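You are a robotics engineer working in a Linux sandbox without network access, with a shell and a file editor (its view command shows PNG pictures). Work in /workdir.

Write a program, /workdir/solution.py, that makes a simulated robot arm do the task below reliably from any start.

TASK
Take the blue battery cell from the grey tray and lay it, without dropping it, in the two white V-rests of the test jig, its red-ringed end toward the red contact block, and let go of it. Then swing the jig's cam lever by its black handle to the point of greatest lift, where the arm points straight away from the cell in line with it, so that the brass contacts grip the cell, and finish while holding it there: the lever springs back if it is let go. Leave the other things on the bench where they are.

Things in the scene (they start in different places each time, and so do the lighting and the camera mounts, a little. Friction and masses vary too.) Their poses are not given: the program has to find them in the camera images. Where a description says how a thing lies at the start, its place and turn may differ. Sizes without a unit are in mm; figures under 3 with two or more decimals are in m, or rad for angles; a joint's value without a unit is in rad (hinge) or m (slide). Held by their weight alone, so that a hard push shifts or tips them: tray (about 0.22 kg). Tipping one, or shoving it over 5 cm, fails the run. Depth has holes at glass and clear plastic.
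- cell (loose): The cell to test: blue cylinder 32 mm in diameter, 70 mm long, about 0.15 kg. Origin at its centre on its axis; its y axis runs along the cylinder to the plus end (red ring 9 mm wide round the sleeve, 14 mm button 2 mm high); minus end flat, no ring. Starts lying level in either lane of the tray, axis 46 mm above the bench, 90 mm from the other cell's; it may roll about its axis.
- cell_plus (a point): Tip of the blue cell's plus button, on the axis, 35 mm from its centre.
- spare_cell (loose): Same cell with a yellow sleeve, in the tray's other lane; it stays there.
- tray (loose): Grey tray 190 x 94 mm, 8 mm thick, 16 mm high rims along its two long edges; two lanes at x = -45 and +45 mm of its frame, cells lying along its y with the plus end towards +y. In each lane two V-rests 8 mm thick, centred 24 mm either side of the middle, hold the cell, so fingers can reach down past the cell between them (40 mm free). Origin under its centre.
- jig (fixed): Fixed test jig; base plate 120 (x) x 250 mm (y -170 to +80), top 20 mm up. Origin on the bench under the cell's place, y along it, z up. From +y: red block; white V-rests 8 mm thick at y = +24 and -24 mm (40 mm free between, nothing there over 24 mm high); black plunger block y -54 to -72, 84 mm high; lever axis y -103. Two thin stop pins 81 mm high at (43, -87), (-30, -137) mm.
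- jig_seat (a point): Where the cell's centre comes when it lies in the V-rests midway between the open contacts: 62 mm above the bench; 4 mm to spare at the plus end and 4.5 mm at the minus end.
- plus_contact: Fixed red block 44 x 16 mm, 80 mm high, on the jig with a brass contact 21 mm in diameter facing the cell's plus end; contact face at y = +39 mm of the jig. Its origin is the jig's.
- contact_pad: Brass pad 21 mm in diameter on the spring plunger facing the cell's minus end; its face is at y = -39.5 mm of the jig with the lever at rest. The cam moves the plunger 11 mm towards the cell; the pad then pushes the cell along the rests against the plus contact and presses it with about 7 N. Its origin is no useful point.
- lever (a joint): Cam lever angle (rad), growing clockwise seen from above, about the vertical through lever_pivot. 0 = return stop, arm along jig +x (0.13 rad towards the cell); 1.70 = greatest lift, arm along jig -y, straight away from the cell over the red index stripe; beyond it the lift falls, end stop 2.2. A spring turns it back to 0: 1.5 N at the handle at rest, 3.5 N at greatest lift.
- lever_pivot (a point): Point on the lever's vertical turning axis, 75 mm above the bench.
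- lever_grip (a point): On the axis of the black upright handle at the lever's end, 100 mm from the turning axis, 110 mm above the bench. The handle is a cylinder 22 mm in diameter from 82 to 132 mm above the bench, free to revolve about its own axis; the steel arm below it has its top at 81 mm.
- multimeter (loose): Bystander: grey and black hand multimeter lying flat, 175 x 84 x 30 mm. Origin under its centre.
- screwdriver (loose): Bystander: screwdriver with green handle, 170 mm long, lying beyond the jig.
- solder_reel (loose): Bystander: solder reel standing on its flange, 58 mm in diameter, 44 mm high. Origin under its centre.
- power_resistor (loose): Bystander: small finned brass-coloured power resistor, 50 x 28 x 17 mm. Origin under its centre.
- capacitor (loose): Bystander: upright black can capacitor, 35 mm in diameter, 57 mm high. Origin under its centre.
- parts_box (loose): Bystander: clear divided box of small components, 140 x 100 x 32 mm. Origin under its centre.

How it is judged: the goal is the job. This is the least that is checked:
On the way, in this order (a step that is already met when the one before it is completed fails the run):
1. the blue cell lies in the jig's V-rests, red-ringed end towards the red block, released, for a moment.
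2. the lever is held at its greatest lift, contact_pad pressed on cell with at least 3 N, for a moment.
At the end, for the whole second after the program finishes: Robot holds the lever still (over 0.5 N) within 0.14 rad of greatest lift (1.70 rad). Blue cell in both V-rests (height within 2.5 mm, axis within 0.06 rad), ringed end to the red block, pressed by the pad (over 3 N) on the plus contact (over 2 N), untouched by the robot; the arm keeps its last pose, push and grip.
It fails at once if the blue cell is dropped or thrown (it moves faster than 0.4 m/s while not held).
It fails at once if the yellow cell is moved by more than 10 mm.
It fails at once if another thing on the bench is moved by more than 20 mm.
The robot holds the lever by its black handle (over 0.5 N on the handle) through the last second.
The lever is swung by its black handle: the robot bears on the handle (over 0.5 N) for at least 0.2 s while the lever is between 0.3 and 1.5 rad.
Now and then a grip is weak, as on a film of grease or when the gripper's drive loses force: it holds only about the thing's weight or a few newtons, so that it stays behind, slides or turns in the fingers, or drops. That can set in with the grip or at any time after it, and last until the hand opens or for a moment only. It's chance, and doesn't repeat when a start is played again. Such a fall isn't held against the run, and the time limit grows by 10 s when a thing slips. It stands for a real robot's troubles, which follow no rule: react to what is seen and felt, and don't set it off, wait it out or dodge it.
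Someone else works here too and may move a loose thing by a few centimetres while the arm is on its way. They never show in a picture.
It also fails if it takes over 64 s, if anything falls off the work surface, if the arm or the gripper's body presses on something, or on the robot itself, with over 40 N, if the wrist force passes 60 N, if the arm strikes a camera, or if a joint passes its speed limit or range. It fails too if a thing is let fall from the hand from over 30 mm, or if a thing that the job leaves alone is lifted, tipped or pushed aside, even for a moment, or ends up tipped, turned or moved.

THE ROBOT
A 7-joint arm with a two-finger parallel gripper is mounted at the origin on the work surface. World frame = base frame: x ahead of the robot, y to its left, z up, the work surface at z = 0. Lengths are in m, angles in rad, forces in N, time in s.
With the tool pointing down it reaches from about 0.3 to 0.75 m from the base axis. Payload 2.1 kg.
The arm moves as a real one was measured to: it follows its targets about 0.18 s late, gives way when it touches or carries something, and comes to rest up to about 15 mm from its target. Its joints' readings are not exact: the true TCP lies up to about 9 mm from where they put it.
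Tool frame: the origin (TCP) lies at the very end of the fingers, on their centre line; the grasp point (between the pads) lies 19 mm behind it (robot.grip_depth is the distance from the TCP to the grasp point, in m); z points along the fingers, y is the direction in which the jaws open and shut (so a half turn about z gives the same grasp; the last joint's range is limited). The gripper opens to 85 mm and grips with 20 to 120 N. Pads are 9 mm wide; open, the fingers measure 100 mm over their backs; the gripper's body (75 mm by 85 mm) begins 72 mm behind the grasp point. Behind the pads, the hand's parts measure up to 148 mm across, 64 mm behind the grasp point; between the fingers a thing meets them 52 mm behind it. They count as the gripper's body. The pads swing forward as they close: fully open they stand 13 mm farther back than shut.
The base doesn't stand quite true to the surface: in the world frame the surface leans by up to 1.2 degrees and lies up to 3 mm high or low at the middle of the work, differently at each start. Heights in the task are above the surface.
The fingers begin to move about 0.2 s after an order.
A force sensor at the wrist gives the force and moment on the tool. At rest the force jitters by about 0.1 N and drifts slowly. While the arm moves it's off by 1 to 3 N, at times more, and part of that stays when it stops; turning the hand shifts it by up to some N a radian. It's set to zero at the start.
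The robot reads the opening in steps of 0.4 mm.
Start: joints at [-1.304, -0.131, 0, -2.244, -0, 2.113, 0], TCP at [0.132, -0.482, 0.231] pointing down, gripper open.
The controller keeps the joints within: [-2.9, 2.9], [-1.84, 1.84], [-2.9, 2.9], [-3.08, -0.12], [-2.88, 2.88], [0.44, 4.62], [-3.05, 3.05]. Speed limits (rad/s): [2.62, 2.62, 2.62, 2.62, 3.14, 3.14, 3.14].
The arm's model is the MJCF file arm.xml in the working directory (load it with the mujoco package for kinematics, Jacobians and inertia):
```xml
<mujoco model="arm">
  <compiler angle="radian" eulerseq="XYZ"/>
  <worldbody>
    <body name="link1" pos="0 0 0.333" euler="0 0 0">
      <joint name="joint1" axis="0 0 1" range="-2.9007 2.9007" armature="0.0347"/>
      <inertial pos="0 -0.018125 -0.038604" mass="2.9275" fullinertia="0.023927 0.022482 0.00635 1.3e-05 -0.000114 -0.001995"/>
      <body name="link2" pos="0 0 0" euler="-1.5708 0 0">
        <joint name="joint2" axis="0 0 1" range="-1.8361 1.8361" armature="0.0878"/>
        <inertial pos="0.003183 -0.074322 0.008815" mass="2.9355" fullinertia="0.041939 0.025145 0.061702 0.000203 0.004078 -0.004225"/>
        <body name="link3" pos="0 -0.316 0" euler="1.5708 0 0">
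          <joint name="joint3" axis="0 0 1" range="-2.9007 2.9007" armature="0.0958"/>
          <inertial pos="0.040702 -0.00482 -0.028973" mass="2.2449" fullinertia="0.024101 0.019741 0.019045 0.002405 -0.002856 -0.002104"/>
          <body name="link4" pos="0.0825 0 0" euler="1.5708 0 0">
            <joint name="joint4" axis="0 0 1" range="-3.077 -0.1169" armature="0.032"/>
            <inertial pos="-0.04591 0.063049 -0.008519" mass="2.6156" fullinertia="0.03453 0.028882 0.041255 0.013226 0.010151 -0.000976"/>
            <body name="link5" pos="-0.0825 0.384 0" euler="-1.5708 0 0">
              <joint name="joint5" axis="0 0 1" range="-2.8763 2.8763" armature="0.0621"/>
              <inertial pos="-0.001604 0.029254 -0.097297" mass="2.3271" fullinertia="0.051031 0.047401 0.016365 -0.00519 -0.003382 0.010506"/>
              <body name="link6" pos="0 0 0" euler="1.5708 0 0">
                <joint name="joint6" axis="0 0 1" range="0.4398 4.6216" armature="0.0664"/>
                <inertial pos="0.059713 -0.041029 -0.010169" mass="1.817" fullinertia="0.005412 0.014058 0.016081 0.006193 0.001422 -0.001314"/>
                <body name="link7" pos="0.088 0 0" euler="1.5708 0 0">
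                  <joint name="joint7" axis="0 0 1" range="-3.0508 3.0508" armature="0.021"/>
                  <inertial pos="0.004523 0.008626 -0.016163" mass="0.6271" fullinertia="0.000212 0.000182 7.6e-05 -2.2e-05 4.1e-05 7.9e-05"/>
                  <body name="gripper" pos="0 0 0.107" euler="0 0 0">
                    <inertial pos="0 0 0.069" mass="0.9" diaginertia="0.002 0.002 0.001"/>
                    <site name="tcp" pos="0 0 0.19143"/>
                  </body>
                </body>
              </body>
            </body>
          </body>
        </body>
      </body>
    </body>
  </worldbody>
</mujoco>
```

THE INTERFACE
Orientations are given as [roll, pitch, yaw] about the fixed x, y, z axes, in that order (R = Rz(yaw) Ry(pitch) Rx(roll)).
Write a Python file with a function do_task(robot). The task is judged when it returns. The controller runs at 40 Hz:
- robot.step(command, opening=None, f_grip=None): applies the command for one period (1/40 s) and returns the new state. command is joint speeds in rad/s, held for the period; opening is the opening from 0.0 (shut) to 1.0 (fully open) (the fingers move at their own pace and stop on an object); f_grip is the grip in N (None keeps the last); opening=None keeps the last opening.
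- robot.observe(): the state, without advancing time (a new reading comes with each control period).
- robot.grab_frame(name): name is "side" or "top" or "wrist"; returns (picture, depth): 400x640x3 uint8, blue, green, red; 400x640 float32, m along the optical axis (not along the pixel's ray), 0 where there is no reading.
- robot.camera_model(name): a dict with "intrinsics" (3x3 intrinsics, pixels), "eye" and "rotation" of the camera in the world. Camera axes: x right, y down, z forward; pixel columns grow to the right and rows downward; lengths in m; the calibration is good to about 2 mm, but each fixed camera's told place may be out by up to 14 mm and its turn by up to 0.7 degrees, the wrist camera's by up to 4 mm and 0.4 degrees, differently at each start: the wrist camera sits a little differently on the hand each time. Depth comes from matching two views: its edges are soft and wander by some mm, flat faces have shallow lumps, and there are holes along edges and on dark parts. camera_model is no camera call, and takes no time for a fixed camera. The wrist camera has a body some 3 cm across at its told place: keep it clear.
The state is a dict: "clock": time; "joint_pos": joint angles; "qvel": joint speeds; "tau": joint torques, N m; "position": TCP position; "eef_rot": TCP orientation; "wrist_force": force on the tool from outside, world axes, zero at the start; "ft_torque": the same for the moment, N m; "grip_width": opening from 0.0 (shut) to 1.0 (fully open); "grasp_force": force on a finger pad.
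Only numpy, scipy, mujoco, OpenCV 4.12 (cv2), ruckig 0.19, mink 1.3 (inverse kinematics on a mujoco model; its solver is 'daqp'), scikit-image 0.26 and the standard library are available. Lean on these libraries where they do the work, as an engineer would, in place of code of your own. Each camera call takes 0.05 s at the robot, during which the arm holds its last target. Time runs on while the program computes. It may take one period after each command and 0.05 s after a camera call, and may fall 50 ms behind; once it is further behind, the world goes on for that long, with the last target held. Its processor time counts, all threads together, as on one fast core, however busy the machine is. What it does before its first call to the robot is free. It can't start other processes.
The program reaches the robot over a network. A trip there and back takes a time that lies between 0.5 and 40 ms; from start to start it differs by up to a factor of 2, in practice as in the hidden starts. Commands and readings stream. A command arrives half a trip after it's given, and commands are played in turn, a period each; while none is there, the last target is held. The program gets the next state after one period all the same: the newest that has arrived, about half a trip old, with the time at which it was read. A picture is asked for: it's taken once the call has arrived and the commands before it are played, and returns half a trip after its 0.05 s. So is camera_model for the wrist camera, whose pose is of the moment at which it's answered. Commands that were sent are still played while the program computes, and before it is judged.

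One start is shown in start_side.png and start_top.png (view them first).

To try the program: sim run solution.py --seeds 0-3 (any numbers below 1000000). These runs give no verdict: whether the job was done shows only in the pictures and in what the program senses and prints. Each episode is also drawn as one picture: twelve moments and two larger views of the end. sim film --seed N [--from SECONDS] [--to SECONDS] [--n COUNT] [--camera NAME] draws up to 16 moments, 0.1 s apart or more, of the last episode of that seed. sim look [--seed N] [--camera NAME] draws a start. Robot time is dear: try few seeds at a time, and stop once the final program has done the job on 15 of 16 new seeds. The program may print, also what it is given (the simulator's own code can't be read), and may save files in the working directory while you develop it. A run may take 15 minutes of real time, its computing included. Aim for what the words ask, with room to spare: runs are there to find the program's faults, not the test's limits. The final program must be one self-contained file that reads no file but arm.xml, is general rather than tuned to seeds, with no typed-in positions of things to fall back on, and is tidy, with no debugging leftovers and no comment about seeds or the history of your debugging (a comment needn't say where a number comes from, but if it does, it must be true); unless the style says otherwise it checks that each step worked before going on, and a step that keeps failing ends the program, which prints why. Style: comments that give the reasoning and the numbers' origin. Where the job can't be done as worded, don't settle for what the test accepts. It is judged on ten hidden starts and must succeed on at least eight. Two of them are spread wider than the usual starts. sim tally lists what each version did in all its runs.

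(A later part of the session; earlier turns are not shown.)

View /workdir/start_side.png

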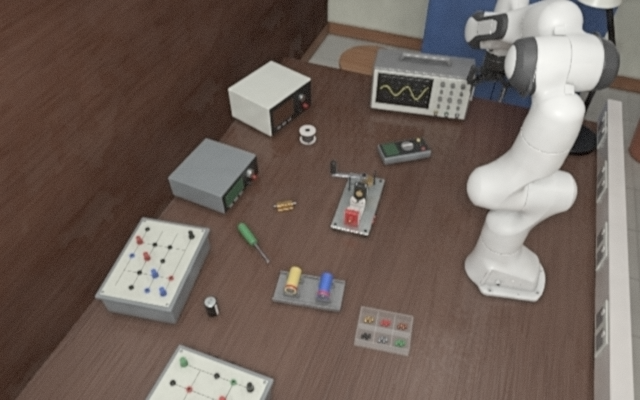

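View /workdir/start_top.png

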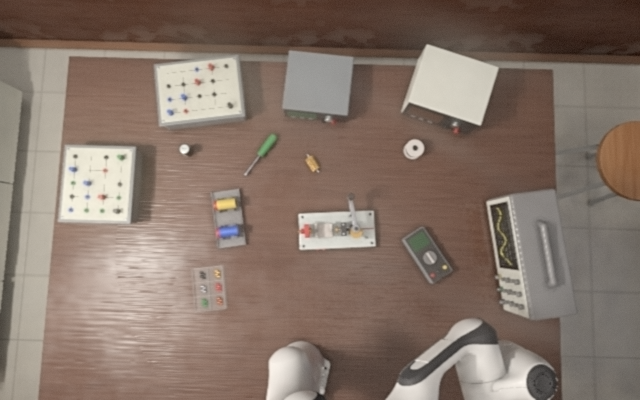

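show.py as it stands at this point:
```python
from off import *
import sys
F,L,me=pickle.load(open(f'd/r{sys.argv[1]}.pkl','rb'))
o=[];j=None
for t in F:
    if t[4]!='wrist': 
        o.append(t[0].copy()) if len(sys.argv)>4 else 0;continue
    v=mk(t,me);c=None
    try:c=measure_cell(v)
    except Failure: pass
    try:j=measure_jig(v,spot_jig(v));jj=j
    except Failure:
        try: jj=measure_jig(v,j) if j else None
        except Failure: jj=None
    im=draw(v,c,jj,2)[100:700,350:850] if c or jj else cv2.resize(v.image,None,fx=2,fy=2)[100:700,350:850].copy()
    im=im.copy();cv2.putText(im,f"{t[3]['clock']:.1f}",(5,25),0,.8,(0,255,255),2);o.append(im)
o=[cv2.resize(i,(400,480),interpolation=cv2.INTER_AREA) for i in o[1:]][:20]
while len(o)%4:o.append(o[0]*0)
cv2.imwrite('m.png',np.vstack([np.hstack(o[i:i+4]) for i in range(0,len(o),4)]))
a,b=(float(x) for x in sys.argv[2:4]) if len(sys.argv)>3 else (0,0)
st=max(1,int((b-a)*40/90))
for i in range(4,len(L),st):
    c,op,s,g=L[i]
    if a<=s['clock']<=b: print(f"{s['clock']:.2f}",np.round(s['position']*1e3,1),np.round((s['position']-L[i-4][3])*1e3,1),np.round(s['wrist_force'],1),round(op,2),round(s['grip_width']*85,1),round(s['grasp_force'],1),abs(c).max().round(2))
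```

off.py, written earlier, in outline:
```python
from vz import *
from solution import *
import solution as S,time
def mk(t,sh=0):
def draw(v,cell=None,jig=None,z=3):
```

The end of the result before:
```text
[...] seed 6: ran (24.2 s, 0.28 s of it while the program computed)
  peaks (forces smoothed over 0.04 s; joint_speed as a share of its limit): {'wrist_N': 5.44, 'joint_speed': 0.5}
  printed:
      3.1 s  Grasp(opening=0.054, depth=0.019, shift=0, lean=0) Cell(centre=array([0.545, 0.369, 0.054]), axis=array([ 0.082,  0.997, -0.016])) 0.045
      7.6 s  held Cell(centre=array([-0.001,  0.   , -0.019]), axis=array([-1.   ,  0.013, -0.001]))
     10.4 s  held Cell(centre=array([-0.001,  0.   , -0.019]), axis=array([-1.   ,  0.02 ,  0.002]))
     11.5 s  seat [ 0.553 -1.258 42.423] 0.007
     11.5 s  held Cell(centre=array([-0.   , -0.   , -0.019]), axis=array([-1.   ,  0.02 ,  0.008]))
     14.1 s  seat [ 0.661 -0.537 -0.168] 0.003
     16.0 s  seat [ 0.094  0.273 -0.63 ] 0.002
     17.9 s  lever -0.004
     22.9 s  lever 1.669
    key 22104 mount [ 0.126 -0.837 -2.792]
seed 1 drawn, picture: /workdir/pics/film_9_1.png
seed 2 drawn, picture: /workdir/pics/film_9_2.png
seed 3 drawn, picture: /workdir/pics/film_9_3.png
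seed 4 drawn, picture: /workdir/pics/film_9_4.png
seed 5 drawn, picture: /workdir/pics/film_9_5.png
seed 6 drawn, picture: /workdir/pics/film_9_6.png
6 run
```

```bash
cd /workdir; python show.py 78026 5.5 8.5; python show.py 62783 2 10 | awk 'NR%2==0'; python - <<'E'
from off import *
F,L,me=pickle.load(open('d/r79528.pkl','rb'))
v=mk(F[-1],me);h=v.height(v.points)
cv2.imwrite('m2.png',np.vstack([np.hstack([v.image,col(h,-.01,.14,v.valid)]),np.hstack([F[1][0],np.dstack([v.red*np.uint8(255)]*3)])]))
print(cv2.cvtColor(v.image,cv2.COLOR_BGR2HSV)[150:200:5,270:320:10].transpose(2,0,1))
E
```

View /workdir/m2.png

View /workdir/m.png

```text
5.51 [392.7 262.9  35.1] [-0.4 -0.3  1. ] [ 0.4 -0.4 -0.2] 0.64 54.1 0.0 0.07
5.53 [392.7 263.   34. ] [-0.4 -0.3  0.8] [ 1.  -0.2 -1.3] 0.64 54.1 0.0 0.07
5.56 [392.8 263.   33.1] [-0.3 -0.3  0.5] [ 1.4 -0.4 -1. ] 0.64 54.1 0.0 0.08
5.58 [392.8 263.   32.5] [-0.3 -0.3  0.3] [ 1.4 -0.2 -1.1] 0.64 54.1 0.0 0.06
5.61 [392.9 263.1  32.2] [-0.2 -0.2  0.2] [ 1.  -0.4 -1.1] 0.64 54.1 0.0 0.06
5.63 [392.9 263.1  32. ] [-0.2 -0.2  0.1] [ 0.5 -0.6 -0.6] 0.64 54.1 0.0 0.11
5.66 [393.  263.2  32. ] [-0.1 -0.2  0.1] [ 0.5 -0.7 -0.6] 0.64 54.1 0.0 0.07
5.68 [393.1 263.2  32.1] [-0.  -0.1  0.1] [ 0.9 -0.6  0.2] 0.64 54.1 0.0 0.05
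5.71 [393.2 263.3  32.1] [ 0.1 -0.1  0.2] [ 0.9 -0.6  0.2] 0.64 54.1 0.0 0.06
5.73 [393.2 263.3  32.1] [ 0.1 -0.   0.2] [ 1.  -0.4  0.1] 0.64 54.1 0.0 0.06
5.76 [393.2 263.3  32.1] [ 0.1 -0.   0.2] [ 0.9 -0.5  0. ] 0.64 54.1 0.0 0.05
5.78 [393.2 263.3  32.1] [ 0.1 -0.   0.2] [ 0.9 -0.6  0. ] 0.64 54.1 0.0 0.03
5.81 [393.2 263.3  32.1] [ 0.1 -0.   0.2] [ 0.9 -0.7  0.3] 0.64 54.1 0.0 0.01
5.97 [393.2 263.3  32.1] [ 0.1 -0.   0.2] [ 0.8 -0.5  0.1] 0.64 54.1 0.0 0.02
5.99 [393.2 263.3  32.1] [ 0.1 -0.   0.2] [ 0.9 -0.5  0. ] 0.64 54.1 0.0 0.1
6.02 [393.2 263.3  32.1] [ 0.1 -0.   0.2] [ 0.9 -0.4  0. ] 0.64 54.1 0.0 0.14
6.04 [393.2 263.3  32.1] [ 0.1 -0.   0.2] [ 1.1 -0.6  0.1] 0.64 54.1 0.0 0.15
6.07 [393.2 263.3  32.1] [ 0.1 -0.   0.2] [ 0.9 -0.7 -0. ] 0.64 54.1 0.0 0.08
6.09 [393.2 263.3  32.1] [ 0.2 -0.   0.2] [ 1.  -0.4 -0. ] 0.64 54.1 0.0 0.03
6.12 [393.2 263.3  32.1] [ 0.2 -0.1  0.2] [ 1.  -0.4 -0.1] 0.64 54.1 0.0 0.02
6.14 [393.2 263.3  32.1] [ 0.3 -0.1  0.2] [ 1.1 -0.3  0.1] 0.64 54.1 0.0 0.02
6.17 [393.1 263.3  32.1] [ 0.3 -0.1  0.2] [ 1.1 -0.5  0.2] 0.64 54.1 0.0 0.04
6.19 [393.  263.4  32. ] [ 0.3 -0.1  0.1] [ 0.8 -0.8  0. ] 0.64 54.1 0.0 0.06
6.22 [392.8 263.6  32. ] [ 0.3 -0.   0.1] [ 0.6 -0.4  0.1] 0.64 54.1 0.0 0.14
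6.24 [392.6 263.7  31.9] [0.2 0.  0. ] [ 0.7 -0.2 -0.1] 0.64 54.1 0.0 0.22
6.27 [392.4 263.9  31.8] [ 0.1  0.1 -0.1] [ 0.7  0.2 -0.5] 0.64 54.1 0.0 0.21
6.29 [392.2 264.   31.7] [-0.   0.2 -0.1] [ 0.3 -0.2 -0.5] 0.64 54.1 0.0 0.15
6.32 [392.1 264.1  31.7] [-0.1  0.3 -0.2] [ 0.2 -0.  -0.4] 0.64 54.1 0.0 0.11
6.34 [392.  264.1  31.6] [-0.2  0.3 -0.3] [ 0.6 -0.3 -0.1] 0.64 54.1 0.0 0.1
6.37 [391.9 264.1  31.6] [-0.3  0.3 -0.3] [ 0.6 -0.1 -0.1] 0.64 54.1 0.0 0.05
6.39 [391.9 264.1  31.6] [-0.3  0.3 -0.3] [ 0.8 -0.3  0. ] 0.64 54.1 0.0 0.01
6.42 [391.9 264.1  31.6] [-0.2  0.3 -0.3] [ 0.8 -0.  -0. ] 0.0 54.1 0.0 0.0
6.44 [391.9 264.1  31.6] [-0.3  0.3 -0.3] [ 0.8 -0.  -0.2] 0.0 54.1 0.0 0.01
6.47 [391.9 264.1  31.6] [-0.2  0.3 -0.3] [ 0.9 -0.3 -0. ] 0.0 54.1 0.0 0.01
6.49 [391.9 264.1  31.6] [-0.3  0.3 -0.3] [ 0.8 -0.1 -0. ] 0.0 54.1 0.0 0.0
6.52 [391.9 264.1  31.6] [-0.2  0.3 -0.3] [ 0.8  0.  -0.1] 0.0 54.1 0.0 0.01
6.54 [391.9 264.1  31.6] [-0.3  0.3 -0.3] [ 1.1 -0.1  0. ] 0.0 54.1 0.0 0.01
6.57 [391.9 264.1  31.6] [-0.2  0.3 -0.3] [ 0.9  0.  -0.1] 0.0 54.1 0.0 0.01
6.59 [391.9 264.1  31.6] [-0.3  0.3 -0.3] [0.7 0.1 0.1] 0.0 54.1 0.0 0.0
6.62 [391.9 264.1  31.6] [-0.3  0.3 -0.3] [ 0.9 -0.1 -0.1] 0.0 54.1 0.0 0.01
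6.64 [391.9 264.1  31.6] [-0.2  0.3 -0.3] [ 0.8 -0.  -0.1] 0.0 53.3 0.0 0.0
6.67 [391.9 264.1  31.6] [-0.3  0.3 -0.3] [ 1.  -0.  -0.1] 0.0 50.4 0.0 0.01
6.69 [391.9 264.1  31.6] [-0.3  0.3 -0.3] [ 1.  -0.2 -0.2] 0.0 47.0 0.0 0.01
6.72 [391.9 264.1  31.6] [-0.3  0.3 -0.3] [ 0.8 -0.3 -0.1] 0.0 43.3 0.0 0.01
6.74 [391.9 264.1  31.6] [-0.3  0.3 -0.3] [ 0.8 -0.2 -0.1] 0.0 39.2 0.0 0.01
6.77 [391.9 264.1  31.6] [-0.3  0.3 -0.3] [ 0.9 -0.2 -0.1] 0.0 35.5 0.0 0.0
6.79 [392.  264.1  31.6] [-0.2  0.3 -0.3] [ 4.2 -2.  -0.1] 0.0 31.8 2.5 0.01
6.82 [392.2 264.2  31.8] [-0.   0.4 -0.1] [-1.1 -0.8  3.6] 0.0 29.3 51.9 0.01
6.84 [392.3 264.3  32. ] [0.1 0.5 0.2] [ 0.5 -0.1 -1. ] 0.0 29.3 50.0 0.1
6.87 [392.3 264.3  32.1] [0.1 0.5 0.2] [ 0.5  0.3 -0.8] 0.0 29.3 50.0 0.15
6.89 [392.2 264.3  32. ] [0.  0.5 0.2] [ 0.4  0.1 -1.3] 0.0 29.3 50.0 0.01
6.92 [392.2 264.2  32. ] [-0.   0.5  0.1] [ 0.6  0.1 -1. ] 0.0 29.3 50.0 0.03
6.94 [392.2 264.2  32. ] [-0.   0.5  0.1] [ 0.5 -0.1 -0.9] 0.0 29.3 50.0 0.14
6.97 [392.2 264.2  32. ] [-0.   0.4  0.1] [ 0.7 -0.1 -0.9] 0.0 29.3 50.0 0.62
6.99 [392.2 264.2  32. ] [-0.   0.4  0.1] [ 0.6  0.1 -0.6] 0.0 29.3 50.0 0.5
7.02 [392.2 264.2  32. ] [-0.   0.5  0.1] [ 0.7 -0.2 -0.4] 0.0 29.3 50.1 0.46
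7.04 [392.2 264.2  32. ] [-0.   0.5  0.1] [ 0.5 -0.  -0.5] 0.0 29.3 50.1 0.54
7.07 [392.2 264.2  32. ] [-0.   0.5  0. ] [ 0.5 -0.2 -1.5] 0.0 30.7 17.3 0.63
7.09 [392.1 264.2  32. ] [-0.   0.5 -0.2] [ 0.4 -0.2 -1.1] 0.0 31.1 9.4 0.72
7.12 [392.2 264.3  32.1] [ 0.   0.5 -0.6] [ 0.  -0.6 -1.2] 0.0 31.5 5.1 0.65
7.14 [392.3 264.3  32.5] [ 0.1  0.6 -1.1] [-0.2 -0.2 -1.5] 0.0 31.5 5.1 0.4
7.17 [392.3 264.4  33.1] [ 0.1  0.6 -1.7] [-0.6  0.1 -1.2] 0.0 31.5 5.0 0.41
7.19 [392.3 264.4  34.1] [ 0.2  0.7 -2.4] [-0.1  0.1 -1.1] 0.0 31.5 5.0 0.44
7.22 [392.3 264.4  35.7] [ 0.2  0.8 -3. ] [ 0.6 -0.5 -1.6] 0.0 31.5 4.8 0.47
7.24 [392.3 264.5  37.8] [ 0.3  0.9 -3.6] [ 0.6 -0.6 -1.4] 0.0 31.5 4.7 0.46
7.27 [392.3 264.5  40.5] [ 0.4  1.  -4. ] [ 1.5 -1.3 -1.1] 0.0 31.5 4.5 0.4
7.29 [392.3 264.6  43.7] [ 0.4  1.2 -4.2] [ 1.  -0.8 -1.2] 0.0 31.5 4.3 0.39
7.32 [392.4 264.7  47.3] [ 0.5  1.3 -4.1] [ 0.8  0.1 -0.3] 0.0 31.5 4.1 0.43
7.34 [392.4 264.7  51.2] [ 0.5  1.5 -3.9] [ 0.5 -0.3  0. ] 0.0 31.5 3.9 0.42
7.37 [392.4 264.8  55.3] [ 0.6  1.6 -3.6] [1.9 0.  0.4] 0.0 31.1 0.3 0.41
7.39 [392.4 264.8  59.5] [ 0.6  1.7 -3.1] [ 2.8 -2.7  0.7] 0.0 28.1 1.4 0.41
7.42 [392.4 264.9  63.9] [ 0.7  1.8 -2.5] [ 0.6 -1.   1.6] 0.0 22.6 0.4 0.4
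7.44 [392.2 264.8  68.2] [ 0.6  1.9 -1.9] [ 1.  -0.8  1. ] 0.0 16.7 0.0 0.4
7.47 [391.9 264.7  72.5] [ 0.3  1.8 -1.4] [ 2.  -0.9  0.3] 0.0 10.7 0.0 1.04
7.49 [391.5 264.5  76.6] [-0.   1.7 -1. ] [2.5 0.1 0.4] 0.0 4.4 0.0 0.13
7.52 [391.1 264.3  80.7] [-0.4  1.6 -0.6] [0.5 0.3 0.7] 0.0 0.7 0.0 0.09
7.54 [390.6 264.1  84.7] [-0.7  1.5 -0.4] [-0.5 -1.2  1. ] 0.0 0.0 0.0 0.06
7.57 [390.2 263.9  88.5] [-1.1  1.3  0.1] [ 0.4 -0.8  0.8] 0.0 0.0 0.0 0.07
7.59 [389.8 263.8  92. ] [-1.4  1.2  0.7] [ 0.8 -1.2  1. ] 0.0 0.0 0.0 0.14
7.62 [389.6 263.6  95. ] [-1.7  1.1  1.2] [ 0.4 -1.6  0.8] 0.0 0.0 0.0 0.18
7.64 [389.4 263.4  97.4] [-1.8  1.   1.5] [ 0.7 -0.5  1. ] 0.0 0.0 0.0 0.69
7.67 [389.2 263.3  99.3] [-2.   0.9  1.7] [-0.5 -0.3  1. ] 0.0 0.0 0.0 0.78
7.69 [389.2 263.1 100.7] [-2.   0.8  1.9] [-0.1 -0.6  1.2] 0.0 0.0 0.0 1.0
7.72 [389.1 263.  101.5] [-2.   0.6  1.9] [ 0.5 -0.4  1.1] 0.0 0.0 0.0 0.04
7.74 [389.2 262.8 101.9] [-2.   0.5  1.8] [ 0.2 -0.2  1. ] 0.0 0.0 0.0 0.03
7.77 [389.2 262.7 101.8] [-1.9  0.4  1.7] [1. 0. 1.] 0.0 0.0 0.0 0.03
7.79 [389.2 262.5 101.3] [-2.   0.2  1.2] [ 0.3 -0.1  1. ] 0.0 0.0 0.0 0.02
7.82 [389.  262.3 100.7] [-2.1 -0.1  0.6] [ 0.2 -0.3 -0.9] 0.0 0.0 0.0 0.03
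7.84 [389.  262.1 100.1] [-2.2 -0.3  0. ] [ 0.3 -0.8 -0.7] 0.0 0.0 0.0 0.02
7.87 [389.  261.9  99.6] [-2.2 -0.4 -0.5] [ 0.6 -0.7 -0.5] 0.0 0.0 0.0 0.02
7.89 [389.  261.9  99.2] [-2.1 -0.4 -0.9] [ 0.9 -0.2 -0.3] 0.0 0.0 0.0 0.02
7.92 [389.2 261.9  98.9] [-2.  -0.4 -1.2] [ 1.  -0.4 -0.3] 0.0 0.0 0.0 0.05
7.94 [389.3 262.   98.6] [-1.8 -0.4 -1.4] [ 0.9 -0.2 -0.3] 0.0 0.0 0.0 0.12
7.97 [389.5 262.1  98.5] [-1.7 -0.3 -1.6] [ 0.9  0.2 -0.2] 0.64 0.0 0.0 0.23
7.99 [389.7 262.2  98.4] [-1.5 -0.1 -1.7] [ 0.9 -0.1 -0.3] 0.64 0.0 0.0 0.27
8.02 [389.9 262.4  98.4] [-1.2  0.1 -1.7] [ 1.1  0.3 -0.3] 0.64 0.0 0.0 0.2
8.04 [390.2 262.5  98.5] [-1.   0.2 -1.6] [ 1.   0.5 -0.2] 0.64 0.0 0.0 0.13
8.07 [390.4 262.7  98.6] [-0.7  0.4 -1.5] [ 1.2 -0.1 -0. ] 0.64 0.0 0.0 0.09
8.09 [390.6 262.9  98.8] [-0.5  0.5 -1.3] [ 0.9 -0.3  0.4] 0.64 0.0 0.0 0.1
8.12 [390.9 263.   99. ] [-0.3  0.7 -1.1] [ 0.8 -0.2 -0.1] 0.64 0.0 0.0 0.09
8.14 [391.1 263.1  99.2] [-0.1  0.8 -0.9] [ 0.8 -0.  -0. ] 0.64 0.0 0.0 0.12
8.17 [391.2 263.3  99.3] [ 0.1  0.9 -0.8] [0.6 0.  0.4] 0.64 0.0 0.0 0.09
8.19 [391.3 263.3  99.4] [ 0.2  1.  -0.7] [0.7 0.  0.3] 0.64 0.4 0.0 0.09
8.22 [391.3 263.3  99.4] [ 0.2  1.  -0.7] [ 0.5 -0.1  0.2] 0.64 3.7 0.0 0.04
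8.24 [391.3 263.3  99.4] [ 0.1  1.  -0.7] [ 0.5  0.1 -0.1] 0.64 7.0 0.0 0.02
8.27 [391.2 263.2  99.3] [ 0.1  0.9 -0.7] [0.5 0.1 0.1] 0.64 10.7 0.0 0.02
8.29 [391.2 263.2  99.3] [ 0.   0.9 -0.8] [0.7 0.1 0.1] 0.64 14.4 0.0 0.02
8.32 [391.1 263.2  99.3] [-0.1  0.8 -0.8] [ 0.7 -0.   0.1] 0.64 18.1 0.0 0.02
8.34 [391.  263.1  99.3] [-0.1  0.8 -0.8] [0.6 0.2 0.2] 0.64 22.2 0.0 0.03
8.37 [390.9 263.1  99.2] [-0.2  0.7 -0.8] [ 0.8 -0.1  0.1] 0.64 25.9 0.0 0.04
8.39 [390.9 263.   99.2] [-0.3  0.7 -0.9] [ 0.8 -0.2  0. ] 0.64 29.6 0.0 0.04
8.42 [390.8 263.   99.2] [-0.3  0.6 -0.9] [ 0.8  0.  -0. ] 0.64 33.3 0.0 0.05
8.44 [390.8 263.   99.2] [-0.3  0.6 -0.9] [ 0.8 -0.1  0.1] 0.64 37.0 0.0 0.03
8.47 [390.8 262.9  99.2] [-0.3  0.6 -0.9] [0.8 0.1 0.2] 0.64 40.7 0.0 0.02
8.49 [390.8 262.9  99.2] [-0.3  0.6 -0.9] [ 0.8 -0.1  0. ] 0.64 44.4 0.0 0.01
2.08 [598.7  95.6 182.1] [ 1.3  2.8 -3.8] [ 2.  -0.  -0.5] 0.64 54.1 0.0 1.4
2.23 [588.7 186.1 177.2] [ 1.3  3.4 -4.1] [-0.3  2.  -1.1] 0.64 54.1 0.0 0.79
2.38 [568.2 263.5 172.9] [ 0.2  4.5 -4.5] [-3.1  1.7 -0.3] 0.64 54.1 0.0 0.1
2.53 [552.2 301.4 171.4] [-1.8  3.5 -4. ] [-1.1  2.3 -0.1] 0.64 54.1 0.0 0.28
2.68 [550.4 304.8 172.3] [-0.5 -0.7 -2.7] [-0.9 -0.5  0.1] 0.64 54.1 0.0 0.43
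2.83 [551.  303.9 172.5] [ 0.1 -1.7 -2.5] [-0.3 -0.2 -0.1] 0.64 54.1 0.0 0.01
3.23 [549.7 306.1 172.5] [-1.2  0.6 -2.4] [ 0.  -0.7  0.1] 0.64 54.1 0.0 0.46
3.38 [548.  304.5 166.3] [-2.3 -0.3 -1. ] [-0.3 -0.4  2.1] 0.64 54.1 0.0 0.56
3.53 [546.2 302.1 140.5] [-2.4 -0.6 -1.7] [1.8 0.3 1. ] 0.64 54.1 0.0 0.51
3.68 [544.  299.7 108.3] [-2.5 -0.5 -4.2] [-0.9 -2.6  0.7] 0.64 54.1 0.0 0.1
3.83 [542.4 298.   84.8] [-2.5 -0.3 -4.6] [-1.1 -0.2 -1. ] 0.64 54.1 0.0 0.42
3.98 [542.4 297.9  82.1] [-2.2  0.  -1.9] [ 0.3  0.2 -0.4] 0.64 54.1 0.0 0.1
4.13 [543.2 298.1  84.3] [-1.3  0.3  0.3] [-0.1 -0.6  0.6] 0.64 54.1 0.0 0.06
4.38 [543.3 297.9  84.2] [-1.2  0.1  0.2] [ 0.1 -0.5  0.4] 0.64 54.1 0.0 0.19
4.53 [543.2 297.9  82.2] [-1.3 -0.   0.1] [-1.  -0.2  1.5] 0.64 54.1 0.0 0.14
4.68 [542.9 297.7  71.8] [-1.5 -0.4 -1.4] [-0.6 -1.   1.2] 0.64 54.1 0.0 0.2
4.83 [543.  297.8  60.2] [-1.4 -0.6 -2.5] [0.6 0.2 0.1] 0.64 54.1 0.0 0.14
4.98 [543.3 298.   50.6] [-1.  -0.6 -1.6] [-0.4 -0.8 -1.6] 0.64 54.1 0.0 0.16
5.13 [543.5 298.2  41.2] [-0.7 -0.7 -0.5] [-0.6 -1.1 -0.3] 0.64 54.1 0.0 0.11
5.28 [543.7 298.3  34. ] [-0.4 -0.8 -0.7] [-0.3 -0.4 -0.6] 0.64 54.1 0.0 0.16
5.43 [543.8 298.4  33.4] [-0.3 -0.7 -0.7] [-0.6 -0.2 -0.1] 0.64 54.1 0.0 0.02
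5.58 [543.8 298.4  33.4] [-0.3 -0.7 -0.7] [-0.8 -0.1  0.3] 0.64 54.1 0.0 0.02
5.73 [543.8 298.4  33.4] [-0.3 -0.7 -0.7] [-0.3 -0.5  0.4] 0.64 54.1 0.0 0.02
5.88 [543.8 298.4  33.4] [-0.3 -0.7 -0.7] [-0.3 -0.7  0.3] 0.64 54.1 0.0 0.01
6.03 [543.8 298.4  33.4] [-0.3 -0.7 -0.7] [-0.6 -0.2  0.4] 0.64 54.1 0.0 0.01
6.18 [543.8 298.4  33.4] [-0.3 -0.7 -0.7] [-0.5 -0.3  0.2] 0.64 54.1 0.0 0.01
6.33 [543.8 298.4  33.4] [-0.3 -0.7 -0.7] [-0.2 -0.4  0.1] 0.64 54.1 0.0 0.01
6.59 [543.8 298.5  33.4] [-0.4 -0.6 -0.7] [-0.4 -0.4  0.1] 0.64 54.1 0.0 0.24
6.74 [543.9 298.8  33.4] [ 0.  -0.6 -0.7] [ 0.3 -0.4 -0. ] 0.64 54.1 0.0 0.09
6.89 [543.5 299.3  33.2] [ 0.3 -0.6 -1.1] [ 0.2 -0.4  0.3] 0.64 54.1 0.0 0.07
7.04 [543.5 299.3  33.2] [ 0.4 -0.6 -1.1] [-0.1 -0.4  0.1] 0.64 54.1 0.0 0.01
7.19 [543.5 299.3  33.2] [ 0.4 -0.6 -1.1] [-0.  -0.4  0.2] 0.64 54.1 0.0 0.01
7.34 [543.5 299.3  33.3] [ 0.4 -0.6 -1. ] [-0.6 -0.2  0.1] 0.64 54.1 0.0 0.01
7.49 [543.6 299.4  33.5] [ 0.5 -0.6 -0.8] [-0.3 -0.2  0.2] 0.64 54.1 0.0 0.01
7.64 [543.6 299.4  33.5] [ 0.5 -0.5 -0.8] [-0.3 -0.3  0.1] 0.64 54.1 0.0 0.01
7.79 [543.6 299.5  33.5] [ 0.4 -0.5 -0.7] [-0.4 -0.1  0. ] 0.64 54.1 0.0 0.01
7.94 [543.6 299.5  33.5] [ 0.4 -0.4 -0.7] [-0.3 -0.4 -0.1] 0.0 54.1 0.0 0.01
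8.09 [543.6 299.5  33.7] [ 0.4 -0.4 -0.6] [-0.4 -0.1  0.2] 0.0 44.4 0.0 0.01
8.24 [543.3 299.6  34.5] [ 0.2 -0.4  0.3] [-0.5 -0.1 -1.1] 0.0 29.3 50.3 0.26
8.39 [543.  299.5  34.5] [-0.2 -0.4  0.2] [ 0.3 -0.7 -1.3] 0.0 29.3 50.4 0.57
8.54 [542.8 299.4  35.2] [-0.3 -0.5 -0.8] [ 0.2 -0.2 -2.8] 0.0 29.3 50.4 0.26
8.69 [541.9 298.9  47.5] [-0.9 -0.8 -2.8] [ 0.4 -1.1 -3.2] 0.0 29.3 50.4 0.28
8.84 [541.4 298.6  71.5] [-0.8 -0.9 -1. ] [-1.4 -1.2 -0.6] 0.0 29.3 50.4 0.3
8.99 [539.8 297.7  94.9] [-1.8 -1.5 -0. ] [-1.8 -0.8 -0.3] 0.0 29.3 50.4 0.13
9.14 [538.5 296.9 110.6] [-2.7 -2.1 -0.3] [ 0.1 -1.6 -0.5] 0.0 29.3 50.4 0.14
9.29 [538.7 297.1 111.5] [-2.5 -1.9 -2. ] [-0.  -0.7 -1.7] 0.0 29.3 50.4 0.03
9.44 [539.3 297.4 110.6] [-1.8 -1.5 -2.9] [ 0.1 -0.5 -1.5] 0.0 29.3 50.4 0.08
9.59 [540.  297.9 111.7] [-1.1 -1.1 -1.9] [-0.6 -0.8 -1.5] 0.0 29.3 50.4 0.11
9.84 [540.4 298.1 112.2] [-0.8 -0.9 -1.3] [-0.4 -0.5 -1.3] 0.0 29.3 50.4 0.13
9.99 [540.4 298.1 112.2] [-0.9 -0.5 -1.3] [-0.7  0.1 -1.1] 0.0 29.3 50.4 0.5
[[[  7   7   7   7   7]
  [  8   6   6   8   8]
  [ 60   0   0  18   0]
  [ 90   0   0  17   0]
  [  0   0   1   5   0]
  [  0   0   0   0   0]
  [  0   0   0   0   0]
  [  0 179   0   0   0]
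  [  0   0 179   0   0]
  [177 179 179 179 179]]

 [[ 56  58  57  60  59]
  [ 40  25  22  35  25]
  [  1   0   0  67   1]
  [  1   0   2  92   8]
  [  0   0  43 103 104]
  [  0   4  62 108 125]
  [  0  22  68 114 128]
  [  0  46  76 129 116]
  [ 13  97 105 108 104]
  [  9 110 104 102  98]]

 [[150 145 153 148 146]
  [120 152 163 145 161]
  [247 243 243 242 242]
  [245 242 245 251 246]
  [244 241 245 246 171]
  [244 241 255 247 184]
  [243 241 255 247 187]
  [242 250 251 225 225]
  [255 245 243 246 249]
  [255 242 248 246 248]]]
```

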